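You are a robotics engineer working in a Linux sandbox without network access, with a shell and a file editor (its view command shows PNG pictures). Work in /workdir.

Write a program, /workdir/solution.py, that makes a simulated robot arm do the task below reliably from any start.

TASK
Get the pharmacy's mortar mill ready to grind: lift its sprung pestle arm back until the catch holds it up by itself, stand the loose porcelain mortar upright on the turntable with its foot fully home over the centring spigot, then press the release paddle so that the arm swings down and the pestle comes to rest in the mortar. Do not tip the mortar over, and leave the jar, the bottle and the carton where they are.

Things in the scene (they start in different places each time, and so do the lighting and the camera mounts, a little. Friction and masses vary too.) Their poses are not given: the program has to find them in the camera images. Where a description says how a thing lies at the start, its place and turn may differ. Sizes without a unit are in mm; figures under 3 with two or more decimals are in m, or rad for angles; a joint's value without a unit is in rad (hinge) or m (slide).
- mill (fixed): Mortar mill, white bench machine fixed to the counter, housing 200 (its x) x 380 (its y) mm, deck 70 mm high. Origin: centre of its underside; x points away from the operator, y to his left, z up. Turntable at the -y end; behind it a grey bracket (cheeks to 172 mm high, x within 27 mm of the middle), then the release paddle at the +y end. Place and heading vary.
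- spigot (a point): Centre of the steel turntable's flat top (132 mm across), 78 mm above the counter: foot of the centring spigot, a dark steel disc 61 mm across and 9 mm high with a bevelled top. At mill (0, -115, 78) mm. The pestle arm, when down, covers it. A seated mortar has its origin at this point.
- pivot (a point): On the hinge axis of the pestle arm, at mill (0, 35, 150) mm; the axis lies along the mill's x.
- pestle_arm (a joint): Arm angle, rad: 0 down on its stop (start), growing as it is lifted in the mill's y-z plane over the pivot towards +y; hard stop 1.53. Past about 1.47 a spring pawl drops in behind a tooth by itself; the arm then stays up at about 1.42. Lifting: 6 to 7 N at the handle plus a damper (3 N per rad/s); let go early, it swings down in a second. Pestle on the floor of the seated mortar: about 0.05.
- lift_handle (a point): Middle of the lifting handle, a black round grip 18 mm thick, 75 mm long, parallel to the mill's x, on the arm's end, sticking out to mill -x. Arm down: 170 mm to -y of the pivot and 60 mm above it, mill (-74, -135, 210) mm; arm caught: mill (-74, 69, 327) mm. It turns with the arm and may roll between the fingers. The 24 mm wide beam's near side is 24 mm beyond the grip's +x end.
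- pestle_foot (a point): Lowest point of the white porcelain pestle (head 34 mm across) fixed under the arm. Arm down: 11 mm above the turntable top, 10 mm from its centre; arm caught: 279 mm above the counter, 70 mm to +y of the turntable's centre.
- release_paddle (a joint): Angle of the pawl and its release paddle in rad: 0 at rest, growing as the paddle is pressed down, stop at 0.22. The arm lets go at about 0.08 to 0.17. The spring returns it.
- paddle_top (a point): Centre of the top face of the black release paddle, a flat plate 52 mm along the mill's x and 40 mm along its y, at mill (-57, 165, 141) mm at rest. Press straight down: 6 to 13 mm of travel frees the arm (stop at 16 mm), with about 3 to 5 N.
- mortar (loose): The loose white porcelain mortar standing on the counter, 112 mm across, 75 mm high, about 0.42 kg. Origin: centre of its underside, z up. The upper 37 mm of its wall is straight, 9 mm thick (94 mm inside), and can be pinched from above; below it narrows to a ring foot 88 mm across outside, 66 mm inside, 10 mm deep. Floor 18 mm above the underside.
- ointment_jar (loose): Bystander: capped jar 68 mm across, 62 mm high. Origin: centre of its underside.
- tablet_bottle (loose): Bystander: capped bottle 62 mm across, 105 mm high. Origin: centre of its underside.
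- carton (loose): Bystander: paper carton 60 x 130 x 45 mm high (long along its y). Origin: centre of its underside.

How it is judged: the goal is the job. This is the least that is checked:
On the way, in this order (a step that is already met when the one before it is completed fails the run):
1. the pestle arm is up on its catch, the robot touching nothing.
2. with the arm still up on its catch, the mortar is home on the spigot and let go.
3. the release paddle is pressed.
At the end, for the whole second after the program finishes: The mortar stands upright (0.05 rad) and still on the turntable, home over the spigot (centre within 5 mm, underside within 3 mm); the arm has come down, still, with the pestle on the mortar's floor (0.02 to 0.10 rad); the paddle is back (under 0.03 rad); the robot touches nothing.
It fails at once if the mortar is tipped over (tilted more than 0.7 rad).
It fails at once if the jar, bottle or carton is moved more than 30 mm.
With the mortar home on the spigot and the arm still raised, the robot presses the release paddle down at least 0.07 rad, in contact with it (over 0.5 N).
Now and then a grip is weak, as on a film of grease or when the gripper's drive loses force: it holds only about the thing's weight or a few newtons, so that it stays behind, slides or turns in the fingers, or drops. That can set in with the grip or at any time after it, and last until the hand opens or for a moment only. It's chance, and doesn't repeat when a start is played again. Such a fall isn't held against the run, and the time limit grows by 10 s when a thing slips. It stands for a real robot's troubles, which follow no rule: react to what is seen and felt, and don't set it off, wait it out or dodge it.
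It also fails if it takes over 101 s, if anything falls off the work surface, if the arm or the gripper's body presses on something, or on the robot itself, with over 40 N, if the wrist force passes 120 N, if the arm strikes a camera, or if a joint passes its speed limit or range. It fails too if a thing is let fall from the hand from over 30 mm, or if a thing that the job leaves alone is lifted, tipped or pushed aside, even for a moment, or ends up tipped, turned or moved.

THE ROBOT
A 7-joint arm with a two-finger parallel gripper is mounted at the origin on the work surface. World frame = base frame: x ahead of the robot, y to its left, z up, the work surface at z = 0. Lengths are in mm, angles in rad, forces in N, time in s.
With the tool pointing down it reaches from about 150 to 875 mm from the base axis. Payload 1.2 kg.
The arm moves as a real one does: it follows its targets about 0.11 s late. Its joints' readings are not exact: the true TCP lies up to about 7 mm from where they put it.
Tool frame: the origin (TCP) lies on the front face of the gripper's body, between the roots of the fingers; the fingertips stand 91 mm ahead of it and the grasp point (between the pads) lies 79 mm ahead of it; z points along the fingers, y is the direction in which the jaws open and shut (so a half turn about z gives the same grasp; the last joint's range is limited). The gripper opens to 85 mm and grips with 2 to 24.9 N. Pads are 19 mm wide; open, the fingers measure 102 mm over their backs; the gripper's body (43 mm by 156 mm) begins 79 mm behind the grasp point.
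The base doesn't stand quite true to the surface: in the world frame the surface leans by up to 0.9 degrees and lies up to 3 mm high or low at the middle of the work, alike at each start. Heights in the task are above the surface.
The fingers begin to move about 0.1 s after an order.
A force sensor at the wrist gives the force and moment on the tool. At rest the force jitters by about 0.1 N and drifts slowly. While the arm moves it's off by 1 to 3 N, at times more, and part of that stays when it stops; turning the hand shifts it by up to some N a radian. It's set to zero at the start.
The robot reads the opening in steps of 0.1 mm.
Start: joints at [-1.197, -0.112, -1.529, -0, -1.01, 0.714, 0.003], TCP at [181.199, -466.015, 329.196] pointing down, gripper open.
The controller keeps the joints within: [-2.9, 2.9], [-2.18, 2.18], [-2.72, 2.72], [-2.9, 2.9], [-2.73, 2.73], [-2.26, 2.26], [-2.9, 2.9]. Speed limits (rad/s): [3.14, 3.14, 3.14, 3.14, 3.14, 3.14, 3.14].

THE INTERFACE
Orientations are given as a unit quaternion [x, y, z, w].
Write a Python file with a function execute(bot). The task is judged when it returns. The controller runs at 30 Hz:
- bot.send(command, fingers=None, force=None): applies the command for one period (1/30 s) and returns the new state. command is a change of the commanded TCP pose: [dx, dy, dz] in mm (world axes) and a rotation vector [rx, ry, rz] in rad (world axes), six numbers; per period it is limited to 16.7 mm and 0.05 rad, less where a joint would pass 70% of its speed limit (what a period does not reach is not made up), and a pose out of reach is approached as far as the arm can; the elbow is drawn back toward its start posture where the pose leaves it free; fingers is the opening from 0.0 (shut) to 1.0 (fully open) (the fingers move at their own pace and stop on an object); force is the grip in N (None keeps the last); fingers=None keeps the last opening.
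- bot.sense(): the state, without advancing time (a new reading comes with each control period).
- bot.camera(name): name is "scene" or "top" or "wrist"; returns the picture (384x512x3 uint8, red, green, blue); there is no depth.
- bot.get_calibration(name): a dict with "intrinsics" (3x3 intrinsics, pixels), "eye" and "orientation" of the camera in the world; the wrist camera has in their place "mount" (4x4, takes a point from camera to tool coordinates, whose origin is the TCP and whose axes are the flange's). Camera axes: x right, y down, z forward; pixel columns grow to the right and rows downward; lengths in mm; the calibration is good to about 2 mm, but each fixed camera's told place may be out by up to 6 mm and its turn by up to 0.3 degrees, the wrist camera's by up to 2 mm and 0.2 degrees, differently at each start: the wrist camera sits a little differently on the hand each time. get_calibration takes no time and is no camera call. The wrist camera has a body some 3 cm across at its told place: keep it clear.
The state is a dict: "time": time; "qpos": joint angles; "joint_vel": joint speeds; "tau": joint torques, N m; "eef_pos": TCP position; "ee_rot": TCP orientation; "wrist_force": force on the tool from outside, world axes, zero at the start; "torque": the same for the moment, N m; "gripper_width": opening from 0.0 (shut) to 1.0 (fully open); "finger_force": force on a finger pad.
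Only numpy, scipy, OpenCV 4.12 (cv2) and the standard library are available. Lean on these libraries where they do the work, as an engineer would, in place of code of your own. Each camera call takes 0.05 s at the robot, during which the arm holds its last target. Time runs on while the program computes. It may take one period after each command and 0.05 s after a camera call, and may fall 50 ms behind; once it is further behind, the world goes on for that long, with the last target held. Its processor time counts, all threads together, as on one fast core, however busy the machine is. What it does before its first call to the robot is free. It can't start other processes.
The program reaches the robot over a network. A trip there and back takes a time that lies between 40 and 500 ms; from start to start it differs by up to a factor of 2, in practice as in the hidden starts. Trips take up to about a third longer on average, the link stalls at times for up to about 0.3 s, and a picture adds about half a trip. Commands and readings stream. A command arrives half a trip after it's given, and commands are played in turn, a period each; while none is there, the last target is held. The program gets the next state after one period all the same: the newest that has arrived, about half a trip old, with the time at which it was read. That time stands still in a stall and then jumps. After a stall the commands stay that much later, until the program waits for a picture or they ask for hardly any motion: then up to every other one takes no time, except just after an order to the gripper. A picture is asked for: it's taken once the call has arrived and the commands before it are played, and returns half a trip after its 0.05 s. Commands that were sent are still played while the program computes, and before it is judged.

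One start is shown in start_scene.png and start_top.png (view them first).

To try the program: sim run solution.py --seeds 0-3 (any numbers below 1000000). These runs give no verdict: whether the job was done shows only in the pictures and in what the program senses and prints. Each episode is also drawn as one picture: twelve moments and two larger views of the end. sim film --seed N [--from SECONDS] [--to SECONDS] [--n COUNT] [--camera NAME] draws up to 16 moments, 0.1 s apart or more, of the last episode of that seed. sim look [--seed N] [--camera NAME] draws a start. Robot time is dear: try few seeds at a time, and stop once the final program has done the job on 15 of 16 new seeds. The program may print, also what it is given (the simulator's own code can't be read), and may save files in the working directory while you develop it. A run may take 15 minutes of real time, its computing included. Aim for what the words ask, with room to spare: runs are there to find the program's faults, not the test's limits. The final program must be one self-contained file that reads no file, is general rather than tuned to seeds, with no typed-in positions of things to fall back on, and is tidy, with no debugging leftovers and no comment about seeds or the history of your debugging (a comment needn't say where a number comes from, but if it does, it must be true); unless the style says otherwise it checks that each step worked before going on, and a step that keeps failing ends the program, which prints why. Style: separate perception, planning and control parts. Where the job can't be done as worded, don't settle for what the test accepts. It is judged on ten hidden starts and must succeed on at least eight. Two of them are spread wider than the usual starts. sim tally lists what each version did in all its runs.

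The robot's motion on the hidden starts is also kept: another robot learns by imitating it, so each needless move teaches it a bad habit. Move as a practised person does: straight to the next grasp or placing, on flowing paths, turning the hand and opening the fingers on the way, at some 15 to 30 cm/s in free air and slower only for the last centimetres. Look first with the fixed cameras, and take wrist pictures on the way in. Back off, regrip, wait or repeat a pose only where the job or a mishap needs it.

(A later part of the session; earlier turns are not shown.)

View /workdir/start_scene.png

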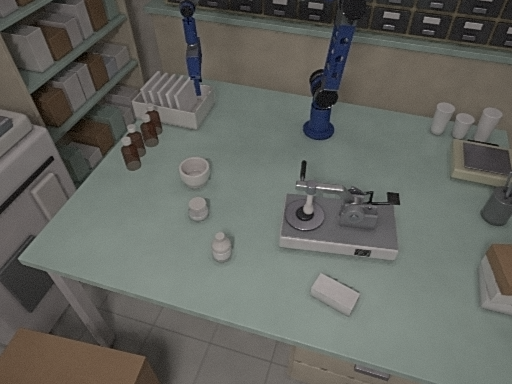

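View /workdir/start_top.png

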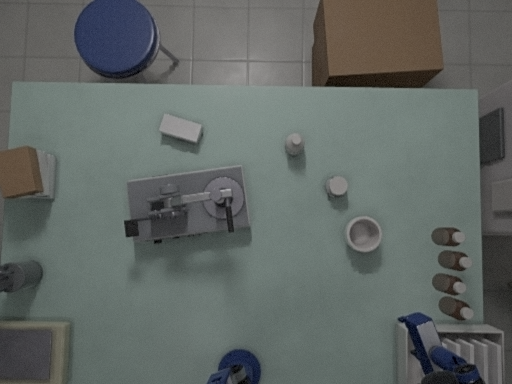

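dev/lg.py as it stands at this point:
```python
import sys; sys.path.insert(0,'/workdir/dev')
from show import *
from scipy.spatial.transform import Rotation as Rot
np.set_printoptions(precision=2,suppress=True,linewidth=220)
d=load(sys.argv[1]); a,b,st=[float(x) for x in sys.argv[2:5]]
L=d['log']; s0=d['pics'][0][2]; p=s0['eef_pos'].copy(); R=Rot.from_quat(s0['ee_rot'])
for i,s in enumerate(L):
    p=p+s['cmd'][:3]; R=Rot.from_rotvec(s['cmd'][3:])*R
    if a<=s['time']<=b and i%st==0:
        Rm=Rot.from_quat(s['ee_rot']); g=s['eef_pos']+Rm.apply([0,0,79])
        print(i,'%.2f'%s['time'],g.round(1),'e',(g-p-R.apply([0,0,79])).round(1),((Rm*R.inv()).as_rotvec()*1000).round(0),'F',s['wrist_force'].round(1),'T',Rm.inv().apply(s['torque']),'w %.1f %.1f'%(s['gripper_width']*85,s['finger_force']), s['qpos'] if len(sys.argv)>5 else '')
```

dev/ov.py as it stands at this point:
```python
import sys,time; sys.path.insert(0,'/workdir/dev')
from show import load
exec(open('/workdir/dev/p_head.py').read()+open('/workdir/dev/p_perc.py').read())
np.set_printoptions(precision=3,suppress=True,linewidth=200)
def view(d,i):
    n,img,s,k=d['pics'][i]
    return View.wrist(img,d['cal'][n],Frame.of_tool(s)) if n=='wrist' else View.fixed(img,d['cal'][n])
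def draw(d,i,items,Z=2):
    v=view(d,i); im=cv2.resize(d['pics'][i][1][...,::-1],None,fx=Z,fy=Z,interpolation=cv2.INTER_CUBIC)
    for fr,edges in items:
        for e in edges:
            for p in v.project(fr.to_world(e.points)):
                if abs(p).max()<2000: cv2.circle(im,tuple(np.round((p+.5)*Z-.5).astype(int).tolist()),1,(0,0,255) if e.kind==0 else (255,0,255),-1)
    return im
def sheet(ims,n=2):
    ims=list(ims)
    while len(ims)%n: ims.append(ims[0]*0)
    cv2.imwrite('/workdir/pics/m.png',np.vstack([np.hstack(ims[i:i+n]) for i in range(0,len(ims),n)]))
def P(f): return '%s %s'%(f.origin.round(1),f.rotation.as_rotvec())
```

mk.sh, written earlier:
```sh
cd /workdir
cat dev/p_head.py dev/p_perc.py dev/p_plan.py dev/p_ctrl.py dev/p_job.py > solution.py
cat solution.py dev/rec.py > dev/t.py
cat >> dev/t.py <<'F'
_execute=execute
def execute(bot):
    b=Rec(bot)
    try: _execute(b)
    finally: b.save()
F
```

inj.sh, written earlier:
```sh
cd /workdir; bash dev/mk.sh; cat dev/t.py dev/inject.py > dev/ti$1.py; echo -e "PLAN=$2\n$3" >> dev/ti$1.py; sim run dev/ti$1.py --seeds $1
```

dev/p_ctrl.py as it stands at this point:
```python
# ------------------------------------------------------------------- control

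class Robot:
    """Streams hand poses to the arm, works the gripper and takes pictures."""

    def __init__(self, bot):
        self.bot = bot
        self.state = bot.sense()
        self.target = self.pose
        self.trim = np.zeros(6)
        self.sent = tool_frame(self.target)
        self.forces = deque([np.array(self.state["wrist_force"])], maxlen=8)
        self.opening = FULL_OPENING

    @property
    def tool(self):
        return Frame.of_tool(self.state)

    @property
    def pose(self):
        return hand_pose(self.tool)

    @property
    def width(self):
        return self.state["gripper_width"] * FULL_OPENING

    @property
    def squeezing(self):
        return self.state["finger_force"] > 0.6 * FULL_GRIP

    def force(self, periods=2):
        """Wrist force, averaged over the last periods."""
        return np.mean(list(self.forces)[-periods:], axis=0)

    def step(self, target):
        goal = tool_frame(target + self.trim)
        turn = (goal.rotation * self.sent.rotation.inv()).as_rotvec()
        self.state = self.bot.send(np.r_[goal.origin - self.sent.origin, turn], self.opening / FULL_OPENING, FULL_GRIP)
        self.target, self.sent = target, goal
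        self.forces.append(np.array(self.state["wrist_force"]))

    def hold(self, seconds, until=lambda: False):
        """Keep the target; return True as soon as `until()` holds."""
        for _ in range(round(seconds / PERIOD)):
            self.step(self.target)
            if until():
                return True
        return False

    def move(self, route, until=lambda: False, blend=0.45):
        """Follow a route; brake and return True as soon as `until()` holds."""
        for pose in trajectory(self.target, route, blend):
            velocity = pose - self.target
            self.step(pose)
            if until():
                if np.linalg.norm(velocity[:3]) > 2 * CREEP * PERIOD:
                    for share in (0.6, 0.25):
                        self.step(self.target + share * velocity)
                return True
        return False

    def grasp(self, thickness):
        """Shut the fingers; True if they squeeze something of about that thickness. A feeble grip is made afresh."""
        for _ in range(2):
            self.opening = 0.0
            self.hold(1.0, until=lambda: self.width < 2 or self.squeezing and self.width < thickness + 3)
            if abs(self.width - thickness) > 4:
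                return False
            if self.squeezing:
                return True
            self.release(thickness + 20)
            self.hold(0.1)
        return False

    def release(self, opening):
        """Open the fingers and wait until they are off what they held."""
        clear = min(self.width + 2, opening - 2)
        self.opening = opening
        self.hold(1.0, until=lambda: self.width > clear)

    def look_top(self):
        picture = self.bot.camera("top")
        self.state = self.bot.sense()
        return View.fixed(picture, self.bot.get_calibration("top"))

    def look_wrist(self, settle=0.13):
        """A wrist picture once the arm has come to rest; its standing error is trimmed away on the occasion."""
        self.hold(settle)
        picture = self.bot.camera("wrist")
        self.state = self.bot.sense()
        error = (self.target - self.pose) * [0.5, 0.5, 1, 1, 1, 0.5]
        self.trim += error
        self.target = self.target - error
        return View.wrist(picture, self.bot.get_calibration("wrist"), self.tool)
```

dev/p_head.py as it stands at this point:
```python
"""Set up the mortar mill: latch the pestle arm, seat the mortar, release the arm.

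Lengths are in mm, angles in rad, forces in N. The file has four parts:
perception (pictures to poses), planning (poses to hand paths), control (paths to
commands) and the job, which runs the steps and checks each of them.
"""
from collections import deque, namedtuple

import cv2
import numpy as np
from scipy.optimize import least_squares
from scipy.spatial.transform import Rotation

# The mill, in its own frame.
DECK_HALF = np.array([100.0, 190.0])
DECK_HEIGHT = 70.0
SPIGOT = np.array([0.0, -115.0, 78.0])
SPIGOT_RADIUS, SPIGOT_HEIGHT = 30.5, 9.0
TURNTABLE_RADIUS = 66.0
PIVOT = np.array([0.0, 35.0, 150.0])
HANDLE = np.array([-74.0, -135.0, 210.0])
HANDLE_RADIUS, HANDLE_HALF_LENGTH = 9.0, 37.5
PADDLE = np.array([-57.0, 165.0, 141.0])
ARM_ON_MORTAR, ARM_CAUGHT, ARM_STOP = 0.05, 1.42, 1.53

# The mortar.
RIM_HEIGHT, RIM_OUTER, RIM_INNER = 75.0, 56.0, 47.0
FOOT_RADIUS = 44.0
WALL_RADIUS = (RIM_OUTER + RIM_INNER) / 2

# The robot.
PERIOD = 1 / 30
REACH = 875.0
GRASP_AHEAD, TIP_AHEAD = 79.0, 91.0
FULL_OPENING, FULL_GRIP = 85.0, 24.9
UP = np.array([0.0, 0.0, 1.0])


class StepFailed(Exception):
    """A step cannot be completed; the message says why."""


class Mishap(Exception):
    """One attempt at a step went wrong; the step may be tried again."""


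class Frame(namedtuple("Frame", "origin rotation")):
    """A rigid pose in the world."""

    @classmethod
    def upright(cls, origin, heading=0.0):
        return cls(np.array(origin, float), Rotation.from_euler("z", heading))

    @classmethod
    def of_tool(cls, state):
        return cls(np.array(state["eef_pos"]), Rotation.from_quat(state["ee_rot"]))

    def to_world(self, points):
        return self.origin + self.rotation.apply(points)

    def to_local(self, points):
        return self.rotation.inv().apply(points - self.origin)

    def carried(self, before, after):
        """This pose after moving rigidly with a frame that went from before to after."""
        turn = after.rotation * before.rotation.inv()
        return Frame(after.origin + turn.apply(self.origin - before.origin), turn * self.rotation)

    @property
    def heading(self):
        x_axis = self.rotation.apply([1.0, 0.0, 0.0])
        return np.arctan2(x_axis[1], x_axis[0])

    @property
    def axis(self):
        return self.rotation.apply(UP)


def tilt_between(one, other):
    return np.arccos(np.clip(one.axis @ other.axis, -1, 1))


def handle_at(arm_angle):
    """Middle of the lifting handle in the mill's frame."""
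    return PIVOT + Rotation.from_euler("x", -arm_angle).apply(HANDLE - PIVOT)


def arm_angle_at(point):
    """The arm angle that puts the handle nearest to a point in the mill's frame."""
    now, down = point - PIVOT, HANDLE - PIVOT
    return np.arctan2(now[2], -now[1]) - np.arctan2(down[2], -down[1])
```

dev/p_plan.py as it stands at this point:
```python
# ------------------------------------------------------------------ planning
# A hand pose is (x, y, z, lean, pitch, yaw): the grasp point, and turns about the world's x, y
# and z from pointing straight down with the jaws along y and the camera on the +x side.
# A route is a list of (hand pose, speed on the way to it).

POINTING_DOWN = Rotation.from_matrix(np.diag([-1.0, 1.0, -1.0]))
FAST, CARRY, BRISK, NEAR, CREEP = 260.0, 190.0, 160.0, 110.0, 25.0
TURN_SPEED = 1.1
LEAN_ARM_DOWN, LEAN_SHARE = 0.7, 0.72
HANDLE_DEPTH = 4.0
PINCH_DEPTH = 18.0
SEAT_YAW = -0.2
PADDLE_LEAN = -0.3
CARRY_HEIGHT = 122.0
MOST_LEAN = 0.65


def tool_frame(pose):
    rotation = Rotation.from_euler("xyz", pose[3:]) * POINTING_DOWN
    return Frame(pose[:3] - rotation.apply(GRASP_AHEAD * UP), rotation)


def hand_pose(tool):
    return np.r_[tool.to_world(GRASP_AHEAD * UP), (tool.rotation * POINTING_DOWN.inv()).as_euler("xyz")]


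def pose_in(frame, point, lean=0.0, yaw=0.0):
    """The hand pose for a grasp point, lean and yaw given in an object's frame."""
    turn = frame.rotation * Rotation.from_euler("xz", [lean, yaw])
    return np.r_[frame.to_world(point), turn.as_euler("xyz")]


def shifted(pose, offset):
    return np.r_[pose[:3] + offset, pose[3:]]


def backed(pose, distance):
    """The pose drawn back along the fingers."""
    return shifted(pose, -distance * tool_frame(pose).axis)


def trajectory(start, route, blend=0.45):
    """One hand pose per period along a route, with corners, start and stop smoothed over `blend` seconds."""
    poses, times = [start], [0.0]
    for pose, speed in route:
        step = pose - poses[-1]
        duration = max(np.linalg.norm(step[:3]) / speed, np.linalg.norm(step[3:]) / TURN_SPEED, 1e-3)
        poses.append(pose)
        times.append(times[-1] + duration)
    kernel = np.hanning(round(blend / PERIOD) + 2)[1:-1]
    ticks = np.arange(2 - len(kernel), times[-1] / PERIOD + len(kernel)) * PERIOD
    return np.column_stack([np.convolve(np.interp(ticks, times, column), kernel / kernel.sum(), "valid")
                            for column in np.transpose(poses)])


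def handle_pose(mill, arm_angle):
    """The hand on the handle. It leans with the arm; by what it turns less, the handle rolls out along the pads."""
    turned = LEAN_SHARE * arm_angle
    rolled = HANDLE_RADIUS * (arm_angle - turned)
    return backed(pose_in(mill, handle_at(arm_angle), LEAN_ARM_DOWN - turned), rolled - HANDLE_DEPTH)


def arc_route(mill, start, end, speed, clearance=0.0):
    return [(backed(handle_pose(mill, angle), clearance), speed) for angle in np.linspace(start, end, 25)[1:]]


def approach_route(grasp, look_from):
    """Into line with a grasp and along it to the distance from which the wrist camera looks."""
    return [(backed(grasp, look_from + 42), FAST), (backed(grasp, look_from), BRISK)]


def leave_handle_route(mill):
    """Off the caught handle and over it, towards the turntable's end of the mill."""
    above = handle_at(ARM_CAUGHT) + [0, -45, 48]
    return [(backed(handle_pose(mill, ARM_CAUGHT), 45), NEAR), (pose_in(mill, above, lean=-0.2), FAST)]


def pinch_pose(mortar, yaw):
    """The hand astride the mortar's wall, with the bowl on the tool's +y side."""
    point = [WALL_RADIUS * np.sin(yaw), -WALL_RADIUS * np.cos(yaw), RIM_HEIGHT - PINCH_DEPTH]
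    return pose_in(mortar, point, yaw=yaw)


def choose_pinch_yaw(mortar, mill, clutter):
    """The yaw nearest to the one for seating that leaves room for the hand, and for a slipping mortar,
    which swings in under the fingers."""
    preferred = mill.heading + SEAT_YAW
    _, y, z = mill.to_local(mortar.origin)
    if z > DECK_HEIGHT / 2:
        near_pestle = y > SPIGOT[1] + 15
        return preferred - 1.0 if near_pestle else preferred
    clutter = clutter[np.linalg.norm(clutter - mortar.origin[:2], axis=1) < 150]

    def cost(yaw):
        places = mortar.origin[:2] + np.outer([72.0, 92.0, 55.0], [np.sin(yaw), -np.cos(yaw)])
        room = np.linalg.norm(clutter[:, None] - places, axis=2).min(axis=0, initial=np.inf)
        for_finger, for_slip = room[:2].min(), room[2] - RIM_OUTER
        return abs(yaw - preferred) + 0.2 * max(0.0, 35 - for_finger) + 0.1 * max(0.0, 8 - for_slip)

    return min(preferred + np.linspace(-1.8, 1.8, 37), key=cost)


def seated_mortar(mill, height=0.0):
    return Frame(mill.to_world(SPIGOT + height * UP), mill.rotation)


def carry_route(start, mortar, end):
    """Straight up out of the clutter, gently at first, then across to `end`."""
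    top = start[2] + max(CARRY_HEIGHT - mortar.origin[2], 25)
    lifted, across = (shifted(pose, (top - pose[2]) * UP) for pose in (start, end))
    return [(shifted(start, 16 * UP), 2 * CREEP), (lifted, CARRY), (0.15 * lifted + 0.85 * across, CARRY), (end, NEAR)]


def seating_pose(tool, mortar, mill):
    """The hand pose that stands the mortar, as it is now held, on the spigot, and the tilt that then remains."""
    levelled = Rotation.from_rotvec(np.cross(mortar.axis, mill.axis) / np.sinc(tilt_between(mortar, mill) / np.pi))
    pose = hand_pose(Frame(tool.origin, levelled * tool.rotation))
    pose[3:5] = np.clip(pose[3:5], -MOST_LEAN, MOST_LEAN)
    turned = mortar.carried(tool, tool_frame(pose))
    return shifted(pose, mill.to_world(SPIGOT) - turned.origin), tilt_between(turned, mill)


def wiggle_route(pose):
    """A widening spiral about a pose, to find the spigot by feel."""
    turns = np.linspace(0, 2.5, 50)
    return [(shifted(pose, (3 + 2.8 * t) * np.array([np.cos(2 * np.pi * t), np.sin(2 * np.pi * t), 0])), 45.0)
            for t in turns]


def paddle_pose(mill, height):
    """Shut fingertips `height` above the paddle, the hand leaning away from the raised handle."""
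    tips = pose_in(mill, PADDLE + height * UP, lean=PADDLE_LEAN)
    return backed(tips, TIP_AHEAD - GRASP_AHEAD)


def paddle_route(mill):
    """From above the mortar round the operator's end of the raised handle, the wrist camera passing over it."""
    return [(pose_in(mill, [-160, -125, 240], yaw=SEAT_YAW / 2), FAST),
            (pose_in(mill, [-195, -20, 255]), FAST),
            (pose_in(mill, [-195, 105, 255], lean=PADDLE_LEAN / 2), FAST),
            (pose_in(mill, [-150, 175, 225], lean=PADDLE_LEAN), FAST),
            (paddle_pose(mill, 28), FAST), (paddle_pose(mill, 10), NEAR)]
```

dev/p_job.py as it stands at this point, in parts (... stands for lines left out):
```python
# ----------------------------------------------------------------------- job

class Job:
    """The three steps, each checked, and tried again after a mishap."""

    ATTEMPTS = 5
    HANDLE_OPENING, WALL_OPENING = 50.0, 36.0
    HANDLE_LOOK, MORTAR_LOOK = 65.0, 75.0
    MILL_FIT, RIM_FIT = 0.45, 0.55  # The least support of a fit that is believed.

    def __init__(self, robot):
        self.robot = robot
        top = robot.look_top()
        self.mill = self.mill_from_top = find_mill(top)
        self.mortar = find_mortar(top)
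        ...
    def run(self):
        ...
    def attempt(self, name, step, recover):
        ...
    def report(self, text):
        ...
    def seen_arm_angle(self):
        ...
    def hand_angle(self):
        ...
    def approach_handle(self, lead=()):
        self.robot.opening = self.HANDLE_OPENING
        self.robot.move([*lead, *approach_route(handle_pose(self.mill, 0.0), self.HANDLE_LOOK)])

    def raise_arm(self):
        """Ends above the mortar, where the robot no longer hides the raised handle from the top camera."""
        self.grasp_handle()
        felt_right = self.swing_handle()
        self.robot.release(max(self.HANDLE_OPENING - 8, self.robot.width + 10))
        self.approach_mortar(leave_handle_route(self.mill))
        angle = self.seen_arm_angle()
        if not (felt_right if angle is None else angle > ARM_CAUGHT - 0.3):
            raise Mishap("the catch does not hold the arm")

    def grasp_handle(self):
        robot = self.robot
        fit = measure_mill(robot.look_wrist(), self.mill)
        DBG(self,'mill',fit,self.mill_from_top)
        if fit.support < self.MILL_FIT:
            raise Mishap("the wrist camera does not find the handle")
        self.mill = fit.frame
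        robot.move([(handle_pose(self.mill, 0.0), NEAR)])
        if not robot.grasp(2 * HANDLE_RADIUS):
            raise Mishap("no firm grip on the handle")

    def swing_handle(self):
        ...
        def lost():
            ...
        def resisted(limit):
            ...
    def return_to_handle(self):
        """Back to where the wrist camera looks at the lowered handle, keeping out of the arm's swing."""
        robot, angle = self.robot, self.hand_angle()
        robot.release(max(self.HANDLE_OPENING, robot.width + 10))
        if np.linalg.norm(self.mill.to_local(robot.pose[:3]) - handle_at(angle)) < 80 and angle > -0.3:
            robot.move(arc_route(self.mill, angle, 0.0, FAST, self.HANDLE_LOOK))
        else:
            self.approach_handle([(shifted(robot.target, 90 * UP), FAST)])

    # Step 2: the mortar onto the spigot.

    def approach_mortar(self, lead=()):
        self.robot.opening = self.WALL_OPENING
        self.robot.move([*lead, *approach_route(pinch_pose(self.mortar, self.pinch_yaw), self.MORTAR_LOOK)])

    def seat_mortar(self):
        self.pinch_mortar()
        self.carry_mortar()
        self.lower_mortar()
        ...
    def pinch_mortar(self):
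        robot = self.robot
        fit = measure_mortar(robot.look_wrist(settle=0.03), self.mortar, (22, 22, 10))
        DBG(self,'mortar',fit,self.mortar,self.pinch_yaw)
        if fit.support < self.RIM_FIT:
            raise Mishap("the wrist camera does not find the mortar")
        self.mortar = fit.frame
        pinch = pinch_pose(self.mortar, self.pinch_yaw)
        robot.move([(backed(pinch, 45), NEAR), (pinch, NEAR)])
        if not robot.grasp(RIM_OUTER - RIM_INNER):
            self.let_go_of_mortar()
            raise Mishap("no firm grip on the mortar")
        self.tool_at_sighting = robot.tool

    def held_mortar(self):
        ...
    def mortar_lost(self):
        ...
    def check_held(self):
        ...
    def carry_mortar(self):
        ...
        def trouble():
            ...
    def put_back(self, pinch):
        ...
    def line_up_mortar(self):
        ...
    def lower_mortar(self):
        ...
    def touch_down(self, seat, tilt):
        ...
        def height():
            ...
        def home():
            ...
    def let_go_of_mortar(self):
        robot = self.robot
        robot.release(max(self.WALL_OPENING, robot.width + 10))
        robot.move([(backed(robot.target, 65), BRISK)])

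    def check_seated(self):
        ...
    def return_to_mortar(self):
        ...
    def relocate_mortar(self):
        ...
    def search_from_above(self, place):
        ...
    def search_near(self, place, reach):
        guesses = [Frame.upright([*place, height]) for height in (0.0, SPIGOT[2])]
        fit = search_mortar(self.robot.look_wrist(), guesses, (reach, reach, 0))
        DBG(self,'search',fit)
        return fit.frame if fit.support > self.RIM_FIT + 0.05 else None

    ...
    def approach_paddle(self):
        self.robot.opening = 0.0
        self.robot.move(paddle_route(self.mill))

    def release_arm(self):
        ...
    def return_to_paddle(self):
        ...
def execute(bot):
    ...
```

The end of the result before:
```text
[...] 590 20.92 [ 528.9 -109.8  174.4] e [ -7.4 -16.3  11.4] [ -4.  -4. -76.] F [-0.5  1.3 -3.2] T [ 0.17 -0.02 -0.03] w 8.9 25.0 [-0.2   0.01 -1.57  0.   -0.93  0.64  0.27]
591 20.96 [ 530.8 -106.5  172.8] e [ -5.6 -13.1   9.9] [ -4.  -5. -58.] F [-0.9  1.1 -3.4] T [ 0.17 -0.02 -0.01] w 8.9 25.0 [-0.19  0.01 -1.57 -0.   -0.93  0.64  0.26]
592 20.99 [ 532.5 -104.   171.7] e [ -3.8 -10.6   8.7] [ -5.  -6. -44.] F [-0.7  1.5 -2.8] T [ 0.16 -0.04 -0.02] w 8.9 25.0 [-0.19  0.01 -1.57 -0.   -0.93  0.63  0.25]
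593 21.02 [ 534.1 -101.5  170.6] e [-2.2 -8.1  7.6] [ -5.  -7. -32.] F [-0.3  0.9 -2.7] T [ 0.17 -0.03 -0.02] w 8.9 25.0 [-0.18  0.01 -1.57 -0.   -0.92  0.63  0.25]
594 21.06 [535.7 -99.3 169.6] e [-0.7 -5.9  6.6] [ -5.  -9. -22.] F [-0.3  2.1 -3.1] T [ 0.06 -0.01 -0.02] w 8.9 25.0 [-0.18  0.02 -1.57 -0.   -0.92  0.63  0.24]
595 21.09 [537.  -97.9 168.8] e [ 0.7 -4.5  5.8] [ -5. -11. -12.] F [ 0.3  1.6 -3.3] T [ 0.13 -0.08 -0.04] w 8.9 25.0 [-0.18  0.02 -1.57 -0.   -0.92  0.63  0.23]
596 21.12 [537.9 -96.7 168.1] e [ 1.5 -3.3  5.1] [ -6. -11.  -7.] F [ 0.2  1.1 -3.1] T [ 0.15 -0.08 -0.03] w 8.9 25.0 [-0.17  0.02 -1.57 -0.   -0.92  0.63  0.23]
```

```bash
cd /workdir/dev; python3 lg.py 7 7.3 9 1; sim film --seed 7 --from 7.9 --to 9.0 --n 12 --camera wrist
```

```text
201 7.33 [504.5 274.5 322.7] e [ -3.7 -24.2   8.9] [ 23.   1. -14.] F [-0.5 -6.2  5.9] T [ 1.91 -0.28 -0.04] w 17.6 24.9 
202 7.37 [504.8 276.3 322.3] e [ -3.5 -22.9   8.7] [ 17.   1. -15.] F [-1.2 -5.5  6.5] T [ 1.88 -0.25 -0.04] w 17.6 24.9 
203 7.40 [505.  278.3 321.8] e [ -3.2 -20.9   8.1] [ 10.   2. -14.] F [-1.1 -5.7  6.2] T [ 1.88 -0.22 -0.04] w 17.6 24.9 
204 7.43 [505.3 280.2 321.2] e [ -2.9 -18.9   7.6] [  2.   3. -14.] F [-1.1 -6.   6.9] T [ 1.86 -0.24 -0.04] w 17.6 24.9 
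205 7.47 [505.6 282.2 320.6] e [ -2.6 -16.6   6.9] [ -7.   5. -14.] F [-1.  -5.7  7.5] T [ 1.91 -0.21 -0.04] w 17.6 24.9 
206 7.50 [505.9 284.2 320.1] e [ -2.2 -13.9   6.2] [-16.   5. -14.] F [-1.5 -4.9  8.1] T [ 1.9  -0.2  -0.03] w 17.6 24.9 
207 7.53 [506.  285.7 319.7] e [ -1.8 -10.9   5.3] [-27.   7. -13.] F [-0.8 -4.9  8.2] T [ 2.39 -0.43 -0.03] w 17.6 24.9 
208 7.57 [506.1 285.7 319.6] e [-1.5 -8.8  4.7] [-40.   8. -14.] F [-0.7 -7.2  8.9] T [ 2.07 -0.36 -0.05] w 17.6 24.9 
209 7.60 [506.1 285.7 319.7] e [-1.2 -6.1  3.9] [-53.  11. -14.] F [-1.1 -6.8  8.2] T [ 1.97 -0.29 -0.04] w 17.6 24.9 
210 7.62 [506.  285.7 319.6] e [-0.8 -2.9  2.9] [-67.  13. -14.] F [-0.7 -7.1  8.3] T [ 2.02 -0.32 -0.05] w 17.6 24.9 
211 7.67 [506.  285.7 319.7] e [-0.3  0.5  2. ] [-81.  15. -14.] F [-1.5 -6.6  7.6] T [ 1.87 -0.21 -0.05] w 17.6 24.9 
212 7.70 [506.1 285.7 319.7] e [0.3 4.  0.9] [-93.  17. -14.] F [-1.2 -6.   8.3] T [ 1.94 -0.24 -0.05] w 17.6 24.9 
213 7.73 [506.1 285.7 319.7] e [ 0.7  7.4 -0.1] [-100.   17.  -13.] F [-1.2 -4.   7.7] T [ 1.73 -0.11 -0.02] w 17.6 24.9 
214 7.77 [506.1 285.4 319.9] e [ 1.2 10.6 -0.9] [-105.   17.  -11.] F [-1.2 -2.8  8. ] T [ 1.62 -0.09  0.01] w 17.6 24.9 
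215 7.80 [505.9 284.2 320.3] e [ 1.5 12.7 -1.4] [-107.   16.   -9.] F [-1.1 -1.8  7.9] T [ 1.5  -0.08  0.03] w 17.6 24.9 
216 7.83 [505.7 282.6 320.8] e [ 1.7 14.  -1.8] [-110.   16.   -9.] F [-1.4 -2.1  6.3] T [ 1.44 -0.04  0.02] w 17.6 24.9 
217 7.87 [505.2 279.4 321.8] e [ 1.5 13.1 -1.5] [-103.   15.   -9.] F [-1.4 -1.8  6.7] T [ 1.32 -0.01  0.03] w 17.6 24.9 
218 7.89 [504.9 277.2 322.4] e [ 1.5 12.5 -1.3] [-99.  14.  -8.] F [-1.9 -2.1  5.9] T [1.22 0.01 0.02] w 17.6 24.9 
219 7.93 [504.4 273.3 323.5] e [ 1.1  9.7 -0.6] [-85.  12.  -8.] F [-2.  -2.2  4.3] T [1.04 0.02 0.03] w 17.6 24.9 
220 7.97 [504.  270.4 324.2] e [ 0.7  7.3 -0. ] [-72.  11.  -8.] F [-2.4 -1.5  4.5] T [0.61 0.09 0.03] w 17.6 24.9 
221 7.99 [503.9 270.  324.3] e [0.7 7.  0. ] [-58.   8.  -8.] F [-1.4  0.1  3.6] T [ 0.61 -0.02  0.02] w 17.6 24.9 
222 8.03 [503.9 269.5 324.2] e [ 0.6  6.5 -0.1] [-36.   3.  -7.] F [-1.9  2.5  2.2] T [0.08 0.18 0.03] w 17.6 24.9 
223 8.07 [503.8 269.1 324.3] e [0.6 6.2 0. ] [-23.  -1.  -4.] F [-2.2  4.3 -1.6] T [-0.34  0.24  0.08] w 17.6 24.9 
224 8.10 [503.8 268.9 324.2] e [ 0.6  6.  -0. ] [-14.  -3.  -1.] F [-1.2  5.  -1.5] T [-0.43  0.08  0.11] w 17.6 24.9 
225 8.13 [503.8 269.  324.2] e [ 0.6  6.  -0. ] [-8. -6.  2.] F [ 0.2  4.1 -2.1] T [-0.42 -0.21  0.16] w 17.6 24.9 
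226 8.17 [503.8 269.1 324.1] e [ 0.6  6.1 -0.1] [-5. -8.  4.] F [ 0.6  4.3 -2.5] T [-0.39 -0.35  0.19] w 17.6 24.9 
227 8.20 [503.8 268.8 324.2] e [ 0.6  5.8 -0. ] [-2. -8.  5.] F [-0.3  5.7 -1.6] T [-0.65 -0.05  0.22] w 17.6 24.9 
228 8.22 [503.8 268.6 324.3] e [0.6 5.7 0. ] [-1. -8.  6.] F [-0.1  5.7 -2.3] T [-0.74 -0.07  0.24] w 17.6 25.0 
229 8.27 [503.9 268.8 324.1] e [ 0.7  5.8 -0.1] [ 1. -7. 11.] F [-0.4  5.5 -2.2] T [-1.09 -0.12  0.06] w 18.2 2.6 
230 8.30 [503.9 268.4 324.3] e [0.6 5.4 0. ] [ 1. -7. 11.] F [-0.5  4.6 -0.1] T [-0.7  -0.1   0.05] w 20.5 1.2 
231 8.33 [503.6 267.  324.8] e [0.4 4.  0.6] [-1. -6. 10.] F [ 0.4  3.8 -0.4] T [-0.58 -0.21  0.06] w 23.8 1.0 
232 8.37 [503.2 265.2 325.3] e [-0.1  2.2  0.9] [-3. -4.  8.] F [ 0.3  2.3 -1.5] T [-0.43 -0.19  0.06] w 27.7 0.7 
233 8.40 [502.4 263.6 325.6] e [-0.9  0.5  1. ] [-5. -2.  6.] F [-1.5  1.8 -0.9] T [-0.24 -0.    0.04] w 31.8 0.1 
234 8.43 [501.6 262.1 325.7] e [-1.7 -1.2  0.6] [-8.  2.  4.] F [-2.8  1.1 -0.7] T [-0.15  0.08  0.03] w 36.1 0.0 
235 8.47 [502.1 261.4 325.8] e [-1.2 -2.2 -0.3] [-7.  1.  3.] F [-1.5  1.6 -1. ] T [-0.2   0.04  0.02] w 39.1 0.0 
236 8.50 [502.8 260.7 325.9] e [-0.5 -3.3 -1.4] [-7.  0.  1.] F [-1.4  1.6 -0.8] T [-0.22  0.01  0.03] w 40.6 0.0 
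237 8.53 [503.  259.8 326. ] e [-0.5 -4.7 -3. ] [-7.  1. -0.] F [-2.   1.5 -0.6] T [-0.19  0.05  0.03] w 41.0 0.0 
238 8.57 [503.5 259.3 326. ] e [-0.1 -6.  -5.2] [-5.  2.  3.] F [-3.6  4.1 -1.4] T [-0.6   0.39  0.03] w 38.9 1.1 
239 8.60 [503.6 259.7 325.8] e [-0.1 -6.4 -8. ] [-4.  3.  6.] F [-3.2  4.  -2. ] T [-0.73  0.38  0.03] w 37.4 1.5 
240 8.63 [503.7 260.8 325.9] e [ -0.1  -6.4 -10.9] [-5. -1.  3.] F [-0.6  1.9 -2.1] T [-0.36 -0.02  0.03] w 36.7 0.4 
241 8.67 [502.9 261.5 326.7] e [ -1.1  -6.7 -13.4] [-7. -1.  4.] F [-1.1  1.5 -1. ] T [-0.25 -0.02  0.03] w 36.3 0.2 
242 8.70 [501.8 262.2 327.9] e [ -2.3  -7.1 -15.5] [-7.  1.  4.] F [-2.3  2.  -1.7] T [-0.27  0.1   0.03] w 36.2 0.1 
243 8.73 [502.  262.5 329.7] e [ -2.3  -8.  -17.2] [-7. -1.  2.] F [-2.1  1.4 -2.6] T [-0.41  0.09  0.05] w 36.1 0.7 
244 8.76 [502.5 263.  331.3] e [ -1.9  -8.4 -18.9] [-6. -2.  2.] F [-1.8  1.8 -2.6] T [-0.47  0.08  0.02] w 36.1 0.8 
245 8.80 [503.  264.  334.5] e [ -1.5  -7.9 -19.1] [-6. -3.  2.] F [-1.7  2.2 -3.2] T [-0.49  0.03  0.05] w 36.1 0.8 
246 8.83 [503.3 265.  337.6] e [ -1.2  -6.9 -19.2] [-8. -3.  2.] F [-1.4  2.5 -2.5] T [-0.44  0.03  0.03] w 36.1 0.6 
247 8.87 [503.4 265.7 341.1] e [ -1.   -5.2 -18.5] [-13.  -2.   2.] F [-1.3  1.6 -1.3] T [-0.21  0.03  0.03] w 36.1 0.0 
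248 8.90 [503.5 266.3 344.9] e [ -0.5  -2.5 -17.3] [-19.  -2.   1.] F [-2.   0.9 -0.8] T [-0.17  0.06  0.03] w 36.1 0.0 
249 8.93 [504.1 267.  347.8] e [  0.5   1.6 -16.7] [-27.  -2.   1.] F [-2.1  1.  -1. ] T [-0.19  0.04  0.03] w 36.1 0.0 
250 8.96 [504.9 268.  351.4] e [  1.9   7.2 -15. ] [-36.  -2.   1.] F [-0.9  1.9 -0.4] T [-0.2   0.02  0.03] w 36.1 0.0 
251 9.00 [505.2 268.9 355.5] e [  3.   13.8 -12.3] [-46.  -1.   2.] F [-1.2  2.  -0.9] T [-0.21  0.04  0.04] w 36.1 0.0 
picture: /workdir/dev/pics/part_0_7.png
```

```bash
cd /workdir/dev; rm -rf pics; python3 - <<'E'
s=open('p_ctrl.py').read()
s=s.replace('''takes pictures."""

    def __init__''','''takes pictures."""

    # The fingers close softly and then tighten: a sudden full grip jerks the wrist round.
    CLOSING_GRIP, TIGHTENING = 10.0, 45.0

    def __init__''')
s=s.replace("        self.opening = FULL_OPENING\n","        self.opening = FULL_OPENING\n        self.grip = self.final_grip = self.CLOSING_GRIP\n")
s=s.replace('> 0.6 * FULL_GRIP','> 0.6 * self.CLOSING_GRIP')
s=s.replace("        self.state = self.bot.send(np.r_[goal.origin - self.sent.origin, turn], self.opening / FULL_OPENING, FULL_GRIP)","        self.grip = min(self.grip + self.TIGHTENING * PERIOD, self.final_grip)\n        self.state = self.bot.send(np.r_[goal.origin - self.sent.origin, turn], self.opening / FULL_OPENING, self.grip)")
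s=s.replace('''    def move(self, route, until=lambda: False, blend=0.45):
        """Follow a route; brake and return True as soon as `until()` holds."""
        for pose in trajectory(self.target, route, blend):
''','''    def move(self, route, until=lambda: False, blend=0.45, opening=None):
        """Follow a route, setting the fingers to `opening` halfway; brake and return True once `until()` holds."""
        poses = trajectory(self.target, route, blend)
        for index, pose in enumerate(poses):
            if opening is not None and index == len(poses) // 2:
                self.opening = opening
''')
s=s.replace("def grasp(self, thickness):","def grasp(self, thickness, grip):").replace('''        for _ in range(2):
            self.opening = 0.0
''','''        self.final_grip = self.CLOSING_GRIP
        for _ in range(2):
            self.opening = 0.0
''').replace('''            if self.squeezing:
                return True''','''            if self.squeezing:
                self.final_grip = grip
                return True''')
open('p_ctrl.py','w').write(s)
s=open('p_head.py').read()
s=s.replace("FULL_OPENING, FULL_GRIP = 85.0, 24.9","FULL_OPENING = 85.0")
open('p_head.py','w').write(s)
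s=open('p_plan.py').read()
s=s.replace("HANDLE_DEPTH = 4.0","HANDLE_DEPTH = 4.0\nLET_GO_ANGLE = ARM_CAUGHT + 0.025").replace("handle_at(ARM_CAUGHT)","handle_at(LET_GO_ANGLE)").replace("handle_pose(mill, ARM_CAUGHT)","handle_pose(mill, LET_GO_ANGLE)")
open('p_plan.py','w').write(s)
s=open('p_job.py').read()
s=s.replace("HANDLE_OPENING, WALL_OPENING = 50.0, 36.0","HANDLE_OPENING, WALL_OPENING = 54.0, 36.0\n    HANDLE_GRIP, WALL_GRIP = 22.0, 18.0")
s=s.replace("robot.grasp(2 * HANDLE_RADIUS)","robot.grasp(2 * HANDLE_RADIUS, self.HANDLE_GRIP)").replace("robot.grasp(RIM_OUTER - RIM_INNER)","robot.grasp(RIM_OUTER - RIM_INNER, self.WALL_GRIP)")
s=s.replace("handle_pose(mill, ARM_CAUGHT)","handle_pose(mill, LET_GO_ANGLE)").replace("self.HANDLE_OPENING - 8","self.HANDLE_OPENING")
s=s.replace('''        self.robot.opening = self.HANDLE_OPENING
        self.robot.move([*lead, *approach_route(handle_pose(self.mill, 0.0), self.HANDLE_LOOK)])''','''        route = approach_route(handle_pose(self.mill, 0.0), self.HANDLE_LOOK)
        self.robot.move([*lead, *route], opening=self.HANDLE_OPENING)''')
s=s.replace('''    def approach_mortar(self, lead=()):
        self.robot.opening = self.WALL_OPENING
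        self.robot.move([*lead, *approach_route(pinch_pose(self.mortar, self.pinch_yaw), self.MORTAR_LOOK)])''','''    def approach_mortar(self):
        route = approach_route(pinch_pose(self.mortar, self.pinch_yaw), self.MORTAR_LOOK)
        self.robot.move(leave_handle_route(self.mill) + route, opening=self.WALL_OPENING)''').replace("self.approach_mortar(leave_handle_route(self.mill))","self.approach_mortar()")
s=s.replace('''        self.robot.opening = 0.0
        self.robot.move(paddle_route(self.mill))''','''        self.robot.move(paddle_route(self.mill), opening=0.0)''')
s=s.replace('''self.robot.release(max(self.HANDLE_OPENING, self.robot.width + 10))''','self.robot.release(self.HANDLE_OPENING)').replace("robot.release(max(self.HANDLE_OPENING, robot.width + 10))","robot.release(self.HANDLE_OPENING)").replace("robot.release(max(self.WALL_OPENING, robot.width + 10))","robot.release(self.WALL_OPENING)")
open('p_job.py','w').write(s)
s=open('p_ctrl.py').read()
s=s.replace('''        """Open the fingers and wait until they are off what they held."""
        clear = min(self.width + 2, opening - 2)
        self.opening = opening
''','''        """Open the fingers to at least `opening` and wait until they are off what they held."""
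        self.opening = min(max(opening, self.width + 10), FULL_OPENING)
        clear = min(self.width + 2, self.opening - 2)
''')
open('p_ctrl.py','w').write(s)
E
cat > aud.py <<'E'
from ov import *
np.set_printoptions(precision=2)
for k in map(int,sys.argv[1:]):
    d=load(k); L=d['log']; v=np.array([s['joint_vel'] for s in L]); t=np.array([s['time'] for s in L]); w=np.array([s['gripper_width']*85 for s in L]); ff=np.array([s['finger_force'] for s in L]); fi=np.array([s['fingers'] for s in L])
    r=np.abs(v[1:-1,6]-(v[2:,6]+v[:-2,6])/2); a,b=d['pics'][3][3],d['pics'][4][3]; m=np.where(ff[a:b]>5)[0][3:]+a
    rub=[round(t[i],1) for i in range(15,len(L)) if ff[i]>.3 and fi[i-15:i].min()>0]
    q=np.array([s['qpos'] for s in L])
    print(k,'j7 spike %.2f at %.1f'%(r.max(),t[r.argmax()+1]),'carry w',w[m].min().round(1),w[m].max().round(1),'rub',sorted(set(rub)),'qmargin',(np.array([2.9,2.18,2.72,2.9,2.73,2.26,2.9])-abs(q).max(0)).min().round(2),'j3max',q[:,2].max().round(2))
E
cd ..; bash dev/mk.sh; sim run dev/t.py --seeds 7-8;  bash dev/inj.sh 79 "{1:(1.75,3,False,99),3:(2.45,2,False,.2)}"; cd dev; python3 aud.py 13 14
```

```text
seed 7: ran (26.92 s, 0.17 s of it while the program computed)
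  peaks (forces smoothed over 0.04 s; joint_speed as a share of its limit): {'wrist_N': 12.57, 'joint_speed': 0.3}
  printed:
       3.42 mill [567.4 183.8  -0.2][-0.001  0.    -0.137] s0.68 [559.6 181.    0. ][ 0.    -0.    -0.131]
       7.42 top 1.515 1.631 [ 0.4 -5.7  1.9] 17.752
       12.08 angle 1.460
     12.1 s  raising the arm: done
       12.32 mortar [ 619.9 -195.3    1.9][-0.    -0.001  0.   ] s0.97 [ 615. -195.    0.][0. 0. 0.] -0.331
       17.22 held [554.5  68.8 105.6][-0.002 -0.    -0.015] s0.83 [552.1  69.  107.8][-0.001  0.001 -0.015] 10.046
       17.22 tt [567.  185.8   0.6][-0.001  0.    -0.143] s0.97 [-1.   2.1  0.8]
       18.58 contact [ 0.8  0.1 -3.1] 4.755
       20.04 seated [551.2  71.7  78.5][-0.001 -0.    -0.143] s0.93 [ 0.5 -0.3 -0.2] 0.001
     20.0 s  seating the mortar: done
       24.00 paddle [  0.1   1.8 -18.3] 2.482
       25.57 angle 0.100
     25.6 s  releasing the arm: done
    saved 013_1843
seed 8: ran (29.17 s, 0.19 s of it while the program computed)
  peaks (forces smoothed over 0.04 s; joint_speed as a share of its limit): {'wrist_N': 11.59, 'joint_speed': 0.41}
  printed:
       3.58 mill [553.2 196.2  -1. ][-0.002  0.     0.133] s0.73 [547.6 193.9   0. ][ 0.    -0.     0.142]
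       7.43 top 1.507 1.609 [ 2.4 -6.4  4.6] 17.752
       12.83 angle 1.460
     12.8 s  raising the arm: done
       13.05 mortar [ 358.3 -449.4    2. ][-0.001 -0.     0.   ] s0.95 [ 357. -450.    0.][0. 0. 0.] -0.058
       19.64 held [565.   83.7 107. ][-0.001  0.001 -0.   ] s0.84 [567.3  84.1 107.1][-0.     0.001 -0.   ] 8.945
       19.64 tt [551.3 197.6  -0.1][-0.002  0.     0.139] s0.97 [-1.2  1.5  0.9]
       20.94 contact [ 0.7 -0.6 -1.4] 4.192
       22.32 seated [568.1  83.1  78. ][-0.002 -0.     0.139] s0.88 [ 0.7 -0.9 -0. ] 0.001
     22.3 s  seating the mortar: done
       26.32 paddle [  0.1   1.4 -17.5] 3.130
       27.83 angle 0.080
     27.8 s  releasing the arm: done
    saved 014_5357
seed 7 drawn, picture: /workdir/pics/film_17_7.png
seed 8 drawn, picture: /workdir/pics/film_17_8.png
2 run
seed 79: ran (47.15 s, 0.6 s of it while the program computed)
  peaks (forces smoothed over 0.04 s; joint_speed as a share of its limit): {'wrist_N': 17.54, 'joint_speed': 0.39}
  printed:
       3.12 mill [581.3  76.5  -1.5][-0.001  0.001 -0.24 ] s0.76 [572.   81.3   0. ][ 0.    -0.    -0.233]
       7.13 top 1.518 1.620 [-2.7 -6.9  0.9] 85.046
     10.2 s  raising the arm: the grip on the handle gave way
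       11.66 mill [581.2  77.7  -2.9][-0.003  0.001 -0.243] s0.78 [572.   81.3   0. ][ 0.    -0.    -0.233]
       15.65 top 1.514 1.631 [-0.6 -9.8 -3.4] 17.752
       20.06 angle None
     20.1 s  raising the arm: done
       20.32 mortar [ 498.8 -284.3    0.4][-0. -0.  0.] s0.99 [ 492. -276.    0.][0. 0. 0.] 0.167
     24.4 s  seating the mortar: the mortar slipped out of the fingers
       24.82 search [565.3 -70.7  72. ][ 0.  0. -0.] s0.53
       26.12 search [575.8 -68.6  83.2][-0.022 -0.205  0.   ] s0.44
       30.57 search [ 543.1 -258.6    2.6][-0. -0. -0.] s1.00
       32.71 mortar [ 542.1 -258.6    1. ][-0.001 -0.     0.   ] s0.98 [ 543.1 -258.6    2.6][-0. -0. -0.] -0.443
       37.42 held [554.  -33.8 103.1][-0.003  0.002 -0.008] s0.80 [553.8 -34.5 105.4][-0.002  0.002 -0.008] 10.734
       37.42 tt [580.9  77.9  -2.3][-0.003  0.001 -0.244] s0.92 [-0.4  0.2  0.6]
       38.73 contact [ 0.9  0.2 -1.1] 4.863
       40.24 seated [554.5 -33.8  77.7][-0.003  0.001 -0.244] s0.97 [ 1.2 -0.1  1.7] 0.000
     40.2 s  seating the mortar: done
       44.19 paddle [ -0.1   2.  -15. ] 8.409
       45.79 angle 0.100
     45.8 s  releasing the arm: done
    saved 015_3899
seed 79 drawn, picture: /workdir/pics/film_18_79.png
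1 run
13 j7 spike 0.45 at 15.5 carry w 10.0 10.2 rub [] qmargin 0.92 j3max -0.95
14 j7 spike 0.47 at 14.7 carry w 8.9 9.1 rub [] qmargin 0.99 j3max -1.13
```

```bash
cd /workdir/dev; sed -i 's/fit.support > self.RIM_FIT + 0.05/fit.support > self.SEARCH_FIT/; s/MILL_FIT, RIM_FIT = 0.45, 0.55 /MILL_FIT, RIM_FIT, SEARCH_FIT = 0.45, 0.55, 0.68 /' p_job.py
OFF='_sp=seating_pose;_n=[0]\ndef seating_pose(*a):\n    _n[0]+=1; p,t=_sp(*a); return shifted(p,np.array(D)*(_n[0]==1)),t'
bash inj.sh 30 "{};D=[-6.,9,0]" "$OFF"; bash inj.sh 62 "{};D=[18.,-12,0]" "$OFF"; cd ..;  sim film --seed 62 --from 18 --to 33 --n 16 --camera wrist
```

```text
seed 30: ran (26.12 s, 0.17 s of it while the program computed)
  peaks (forces smoothed over 0.04 s; joint_speed as a share of its limit): {'wrist_N': 11.73, 'joint_speed': 0.32}
  printed:
       3.24 mill [548.  123.5  -2.1][-0.001  0.     0.039] s0.76 [535.5 121.6  -0. ][-0.     0.     0.047]
       7.13 top 1.506 1.609 [ 2.2 -6.7  3.4] 17.752
       11.41 angle None
     11.4 s  raising the arm: done
       11.62 mortar [ 380.8 -237.5   -0.2][-0.    -0.001 -0.   ] s0.93 [ 375. -234.    0.][0. 0. 0.] -0.153
       16.66 held [547.7   8.6 104.9][-0.001  0.001 -0.005] s0.90 [551.3   8.6 106. ][-0.     0.002 -0.005] 8.945
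       16.66 tt [545.5 124.   -1.4][-0.001  0.     0.044] s0.95 [-1.9  0.5  0.7]
       17.66 contact [ 1.3 -1.1  7.7] 3.895
       19.27 seated [550.1  12.3  77.8][-0.002 -0.     0.044] s0.98 [-0.3  3.1  1. ] 0.001
     19.3 s  seating the mortar: done
       23.24 paddle [  0.    1.8 -16.1] 7.099
       24.78 angle 0.080
     24.8 s  releasing the arm: done
    saved 016_3519
seed 30 drawn, picture: /workdir/pics/film_19_30.png
1 run
seed 62: ran (35.48 s, 0.17 s of it while the program computed)
  peaks (forces smoothed over 0.04 s; joint_speed as a share of its limit): {'wrist_N': 12.18, 'joint_speed': 0.32}
  printed:
       3.52 mill [566.3 162.8   0.2][-0.001  0.    -0.114] s0.71 [550.7 161.5   0. ][ 0.    -0.    -0.104]
       7.53 top 1.514 1.631 [ 0.2 -6.7  8.3] 17.752
       12.33 angle 1.460
     12.3 s  raising the arm: done
       12.58 mortar [ 372.9 -314.1    1.2][-0. -0.  0.] s0.99 [ 363. -312.    0.][0. 0. 0.] -0.304
       18.36 held [552.   50.1 105.6][-0.002  0.004 -0.012] s0.69 [552.2  49.5 108.2][-0.001  0.004 -0.012] 10.872
       18.36 tt [566.  165.7   0.5][-0.001  0.    -0.122] s0.97 [-1.4  3.1  0.3]
       19.67 contact [ 3.  -0.8  4.4] 4.032
       21.13 seated [574.6  46.6  74.9][ 0.057 -0.156 -0.122] s0.55 [23.1 -2.2 -3.8] 0.166
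     21.1 s  seating the mortar: the mortar is not home
       21.50 search [569.   39.9  85.3][ 0.056  0.118 -0.   ] s0.94
       22.52 mortar [568.6  40.6  84.5][ 0.056  0.118 -0.   ] s0.93 [569.   39.9  85.3][ 0.056  0.118 -0.   ] -0.322
       25.78 held [552.6  49.2 105.9][-0.002  0.003 -0.013] s0.77 [552.1  49.8 109.1][-0.001  0.003 -0.013] 10.459
       25.78 tt [565.2 164.4   0.5][-0.001  0.    -0.116] s0.93 [-0.  -1.4 -0. ]
       27.12 contact [ 0.6  1.4 -2.5] 5.844
       28.58 seated [553.6  51.4  78. ][-0.002 -0.    -0.116] s0.94 [ 1.5  1.3 -0.6] 0.000
     28.6 s  seating the mortar: done
       32.55 paddle [  0.3   2.  -15.7] 2.843
       34.13 angle 0.120
     34.1 s  releasing the arm: done
    saved 017_4869
seed 62 drawn, picture: /workdir/pics/film_20_62.png
1 run
picture: /workdir/pics/part_3_62.png
```

View /workdir/pics/part_3_62.png

```bash
cd /workdir/dev; python3 lg.py 16 17.4 18.3 2;  python3 lg.py 17 19.2 20.3 2; cd ..; sim film --seed 30 --from 22.8 --to 25 --n 12; cat solution.py | sed -n '/^# -* job/,$p' | head -0
```

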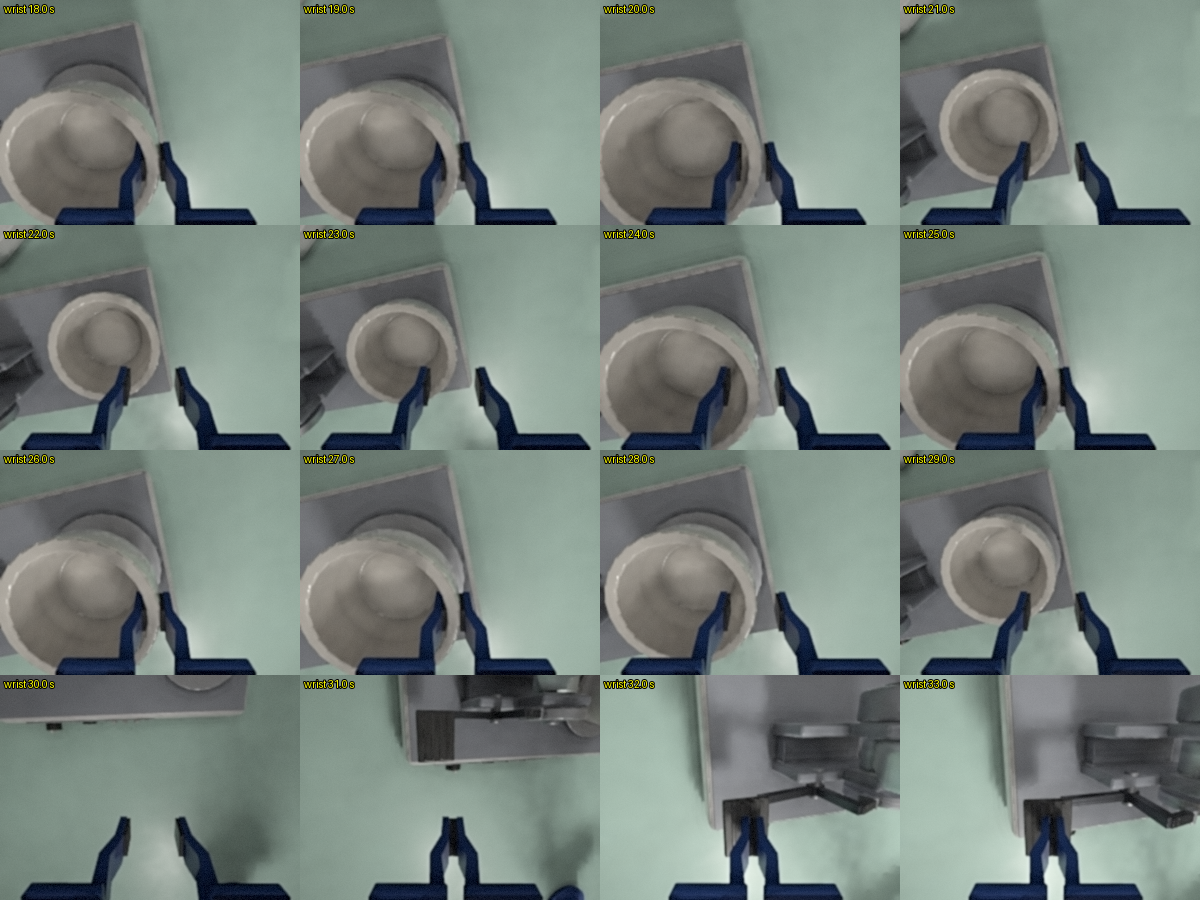

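```text
486 17.43 [541.  -29.  145.7] e [0.8 2.4 6.6] [-2. -3. 12.] F [-0.7 -0.8 -4.4] T [ 0.19 -0.02  0.01] w 8.9 18.0 
488 17.48 [541.7 -30.2 144.5] e [1.5 1.2 7.1] [-3. -7. 12.] F [-0.7 -1.3 -5. ] T [ 0.16 -0.02  0.02] w 8.9 18.0 
490 17.56 [542.4 -31.9 143.1] e [ 2.2 -0.4  7.4] [ -4. -10.   2.] F [-0.4 -0.6 -4.5] T [ 0.21 -0.08  0.01] w 8.9 18.0 
492 17.62 [542.3 -33.1 142.7] e [ 2.1 -1.7  8.7] [ -3. -10.   1.] F [-0.8 -1.  -1.2] T [ 0.03 -0.    0.02] w 8.9 18.0 
494 17.68 [541.7 -33.8 142.2] e [ 1.5 -2.3  9. ] [-5. -8.  3.] F [-0.5 -1.8 -0.2] T [ 0.22 -0.02  0.03] w 8.9 18.0 
496 17.76 [541.5 -34.9 139.7] e [ 1.3 -3.4  6.5] [ -8. -10.  -3.] F [-1.2 -1.9 -4.4] T [ 0.27 -0.04  0.03] w 9.1 18.0 
498 17.81 [541.7 -35.8 138.2] e [ 1.5 -4.3  5. ] [-10. -11.  -3.] F [-0.8 -2.1 -4.3] T [ 0.35 -0.08  0.05] w 9.1 18.0 
500 17.88 [541.8 -36.  137.7] e [ 1.5 -4.5  4.4] [-10. -11.  -3.] F [-1.  -3.2 -2.5] T [ 0.51 -0.06  0.04] w 8.9 18.0 
502 17.95 [541.8 -36.  137.6] e [ 1.6 -4.5  4.4] [-10. -11.  -2.] F [-0.8 -4.  -1.1] T [ 0.69 -0.06  0.05] w 8.9 18.0 
504 18.02 [542.5 -35.  137.7] e [ 2.2 -3.6  4.5] [ -7. -12.  -1.] F [-0.7 -2.8  1. ] T [ 0.22 -0.11  0.03] w 10.5 0.6 
506 18.09 [542.4 -32.7 137.2] e [ 2.2 -1.3  4. ] [ -2. -12.  -1.] F [-1.  -1.8 -1.2] T [ 0.13 -0.04  0.03] w 17.1 0.5 
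508 18.12 [541.5 -32.4 136.9] e [ 1.3 -1.   3.2] [-2. -8. -0.] F [-0.8 -1.7 -0.7] T [ 0.04 -0.01  0.02] w 20.1 0.0 
510 18.12 [541.5 -32.4 136.9] e [ 1.3 -1.   1. ] [-2. -8. -0.] F [-0.8 -1.7 -0.7] T [ 0.04 -0.01  0.02] w 20.1 0.0 
512 18.12 [541.5 -32.4 136.9] e [ 1.3 -1.  -3.6] [-2. -8. -0.] F [-0.8 -1.7 -0.7] T [ 0.04 -0.01  0.02] w 20.1 0.0 
530 19.23 [555.7 -15.1 151.1] e [ 1.6 -5.9  8. ] [-11.  -8.  -4.] F [ 1.  -3.8 -3.9] T [ 0.48 -0.12 -0.02] w 10.9 18.4 
532 19.29 [556.3 -14.1 150.4] e [ 2.2 -4.8  9.1] [-8. -9. -3.] F [ 1.9 -2.1 -3.7] T [ 0.25 -0.05 -0.02] w 10.9 18.3 
534 19.37 [556.4 -11.3 149.9] e [ 2.2 -2.  10.2] [-2. -8. -2.] F [ 1.3 -1.8 -3.3] T [ 0.11  0.04 -0.02] w 10.9 18.3 
536 19.43 [557.  -10.3 148.6] e [ 2.9 -1.  10.6] [ -2. -10.   7.] F [ 1.5 -2.  -3.4] T [ 0.18 -0.03 -0.02] w 10.9 18.3 
538 19.50 [556.8  -9.7 146.5] e [ 2.7 -0.4 10.2] [ -3. -10.   2.] F [ 1.6 -1.7 -3.2] T [ 0.21 -0.04 -0.  ] w 10.9 18.3 
540 19.56 [556.4  -9.6 144.6] e [ 2.3 -0.3  9.9] [-3. -9. -0.] F [ 1.5 -2.  -2. ] T [ 0.14 -0.01 -0.  ] w 10.9 18.3 
542 19.62 [556.6 -10.2 143.1] e [ 2.5 -1.  10.1] [ -3. -10.  -0.] F [ 1.2 -2.   0.1] T [ 0.07 -0.01 -0.02] w 10.7 18.4 
544 19.69 [558.2 -11.5 141.8] e [ 4.  -2.2  9.6] [ -4. -15.  -1.] F [ 1.3 -2.2  0.8] T [ 0.01 -0.01 -0.01] w 10.7 18.4 
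546 19.76 [558.7 -11.9 140.2] e [ 4.6 -2.6  8.1] [ -5. -17.  -3.] F [ 2.2 -2.9  0.7] T [ 0.04 -0.14  0.03] w 10.7 18.4 
548 19.82 [558.5 -11.5 138.7] e [ 4.4 -2.3  6.5] [ -5. -16.  -2.] F [ 1.9 -2.8  4.8] T [ 0.08 -0.1   0.04] w 10.7 18.3 
550 19.89 [558.2 -11.5 138.4] e [ 4.1 -2.3  6.2] [ -5. -15.  -1.] F [ 1.3 -2.9  6. ] T [ 0.03 -0.07  0.02] w 10.7 18.4 
552 19.97 [557.4 -11.2 137.2] e [ 3.3 -1.9  5. ] [ -5. -13.   0.] F [ 1.8 -2.3  0.4] T [ 0.05 -0.07 -0.01] w 13.6 0.0 
554 20.02 [554.4 -10.  135. ] e [ 0.3 -0.7  2.6] [-4. -4.  2.] F [ 1.3 -1.6  0. ] T [-0.04  0.   -0.  ] w 19.8 0.0 
556 20.09 [553.8  -9.5 134. ] e [-0.3 -0.2  0.4] [-4. -2.  3.] F [ 1.4 -2.7  0.3] T [ 0.04 -0.03 -0.  ] w 28.1 0.0 
558 20.17 [555.2  -9.3 133.8] e [ 1.1  0.  -3. ] [-4. -6.  3.] F [ 1.3 -1.7 -0.1] T [-0.02 -0.04 -0.01] w 34.3 0.0 
560 20.23 [554.8  -9.5 133.7] e [ 0.6 -0.2 -9.1] [-4. -5.  3.] F [ 1.  -1.8  0.2] T [ 0.02 -0.02 -0.01] w 35.6 0.0 
562 20.28 [554.7  -9.8 133.8] e [  0.5  -0.5 -17.6] [-4. -5.  3.] F [ 1.4 -1.8  0.3] T [ 0.01 -0.03 -0.01] w 35.9 0.0 
picture: /workdir/pics/part_4_30.png
```

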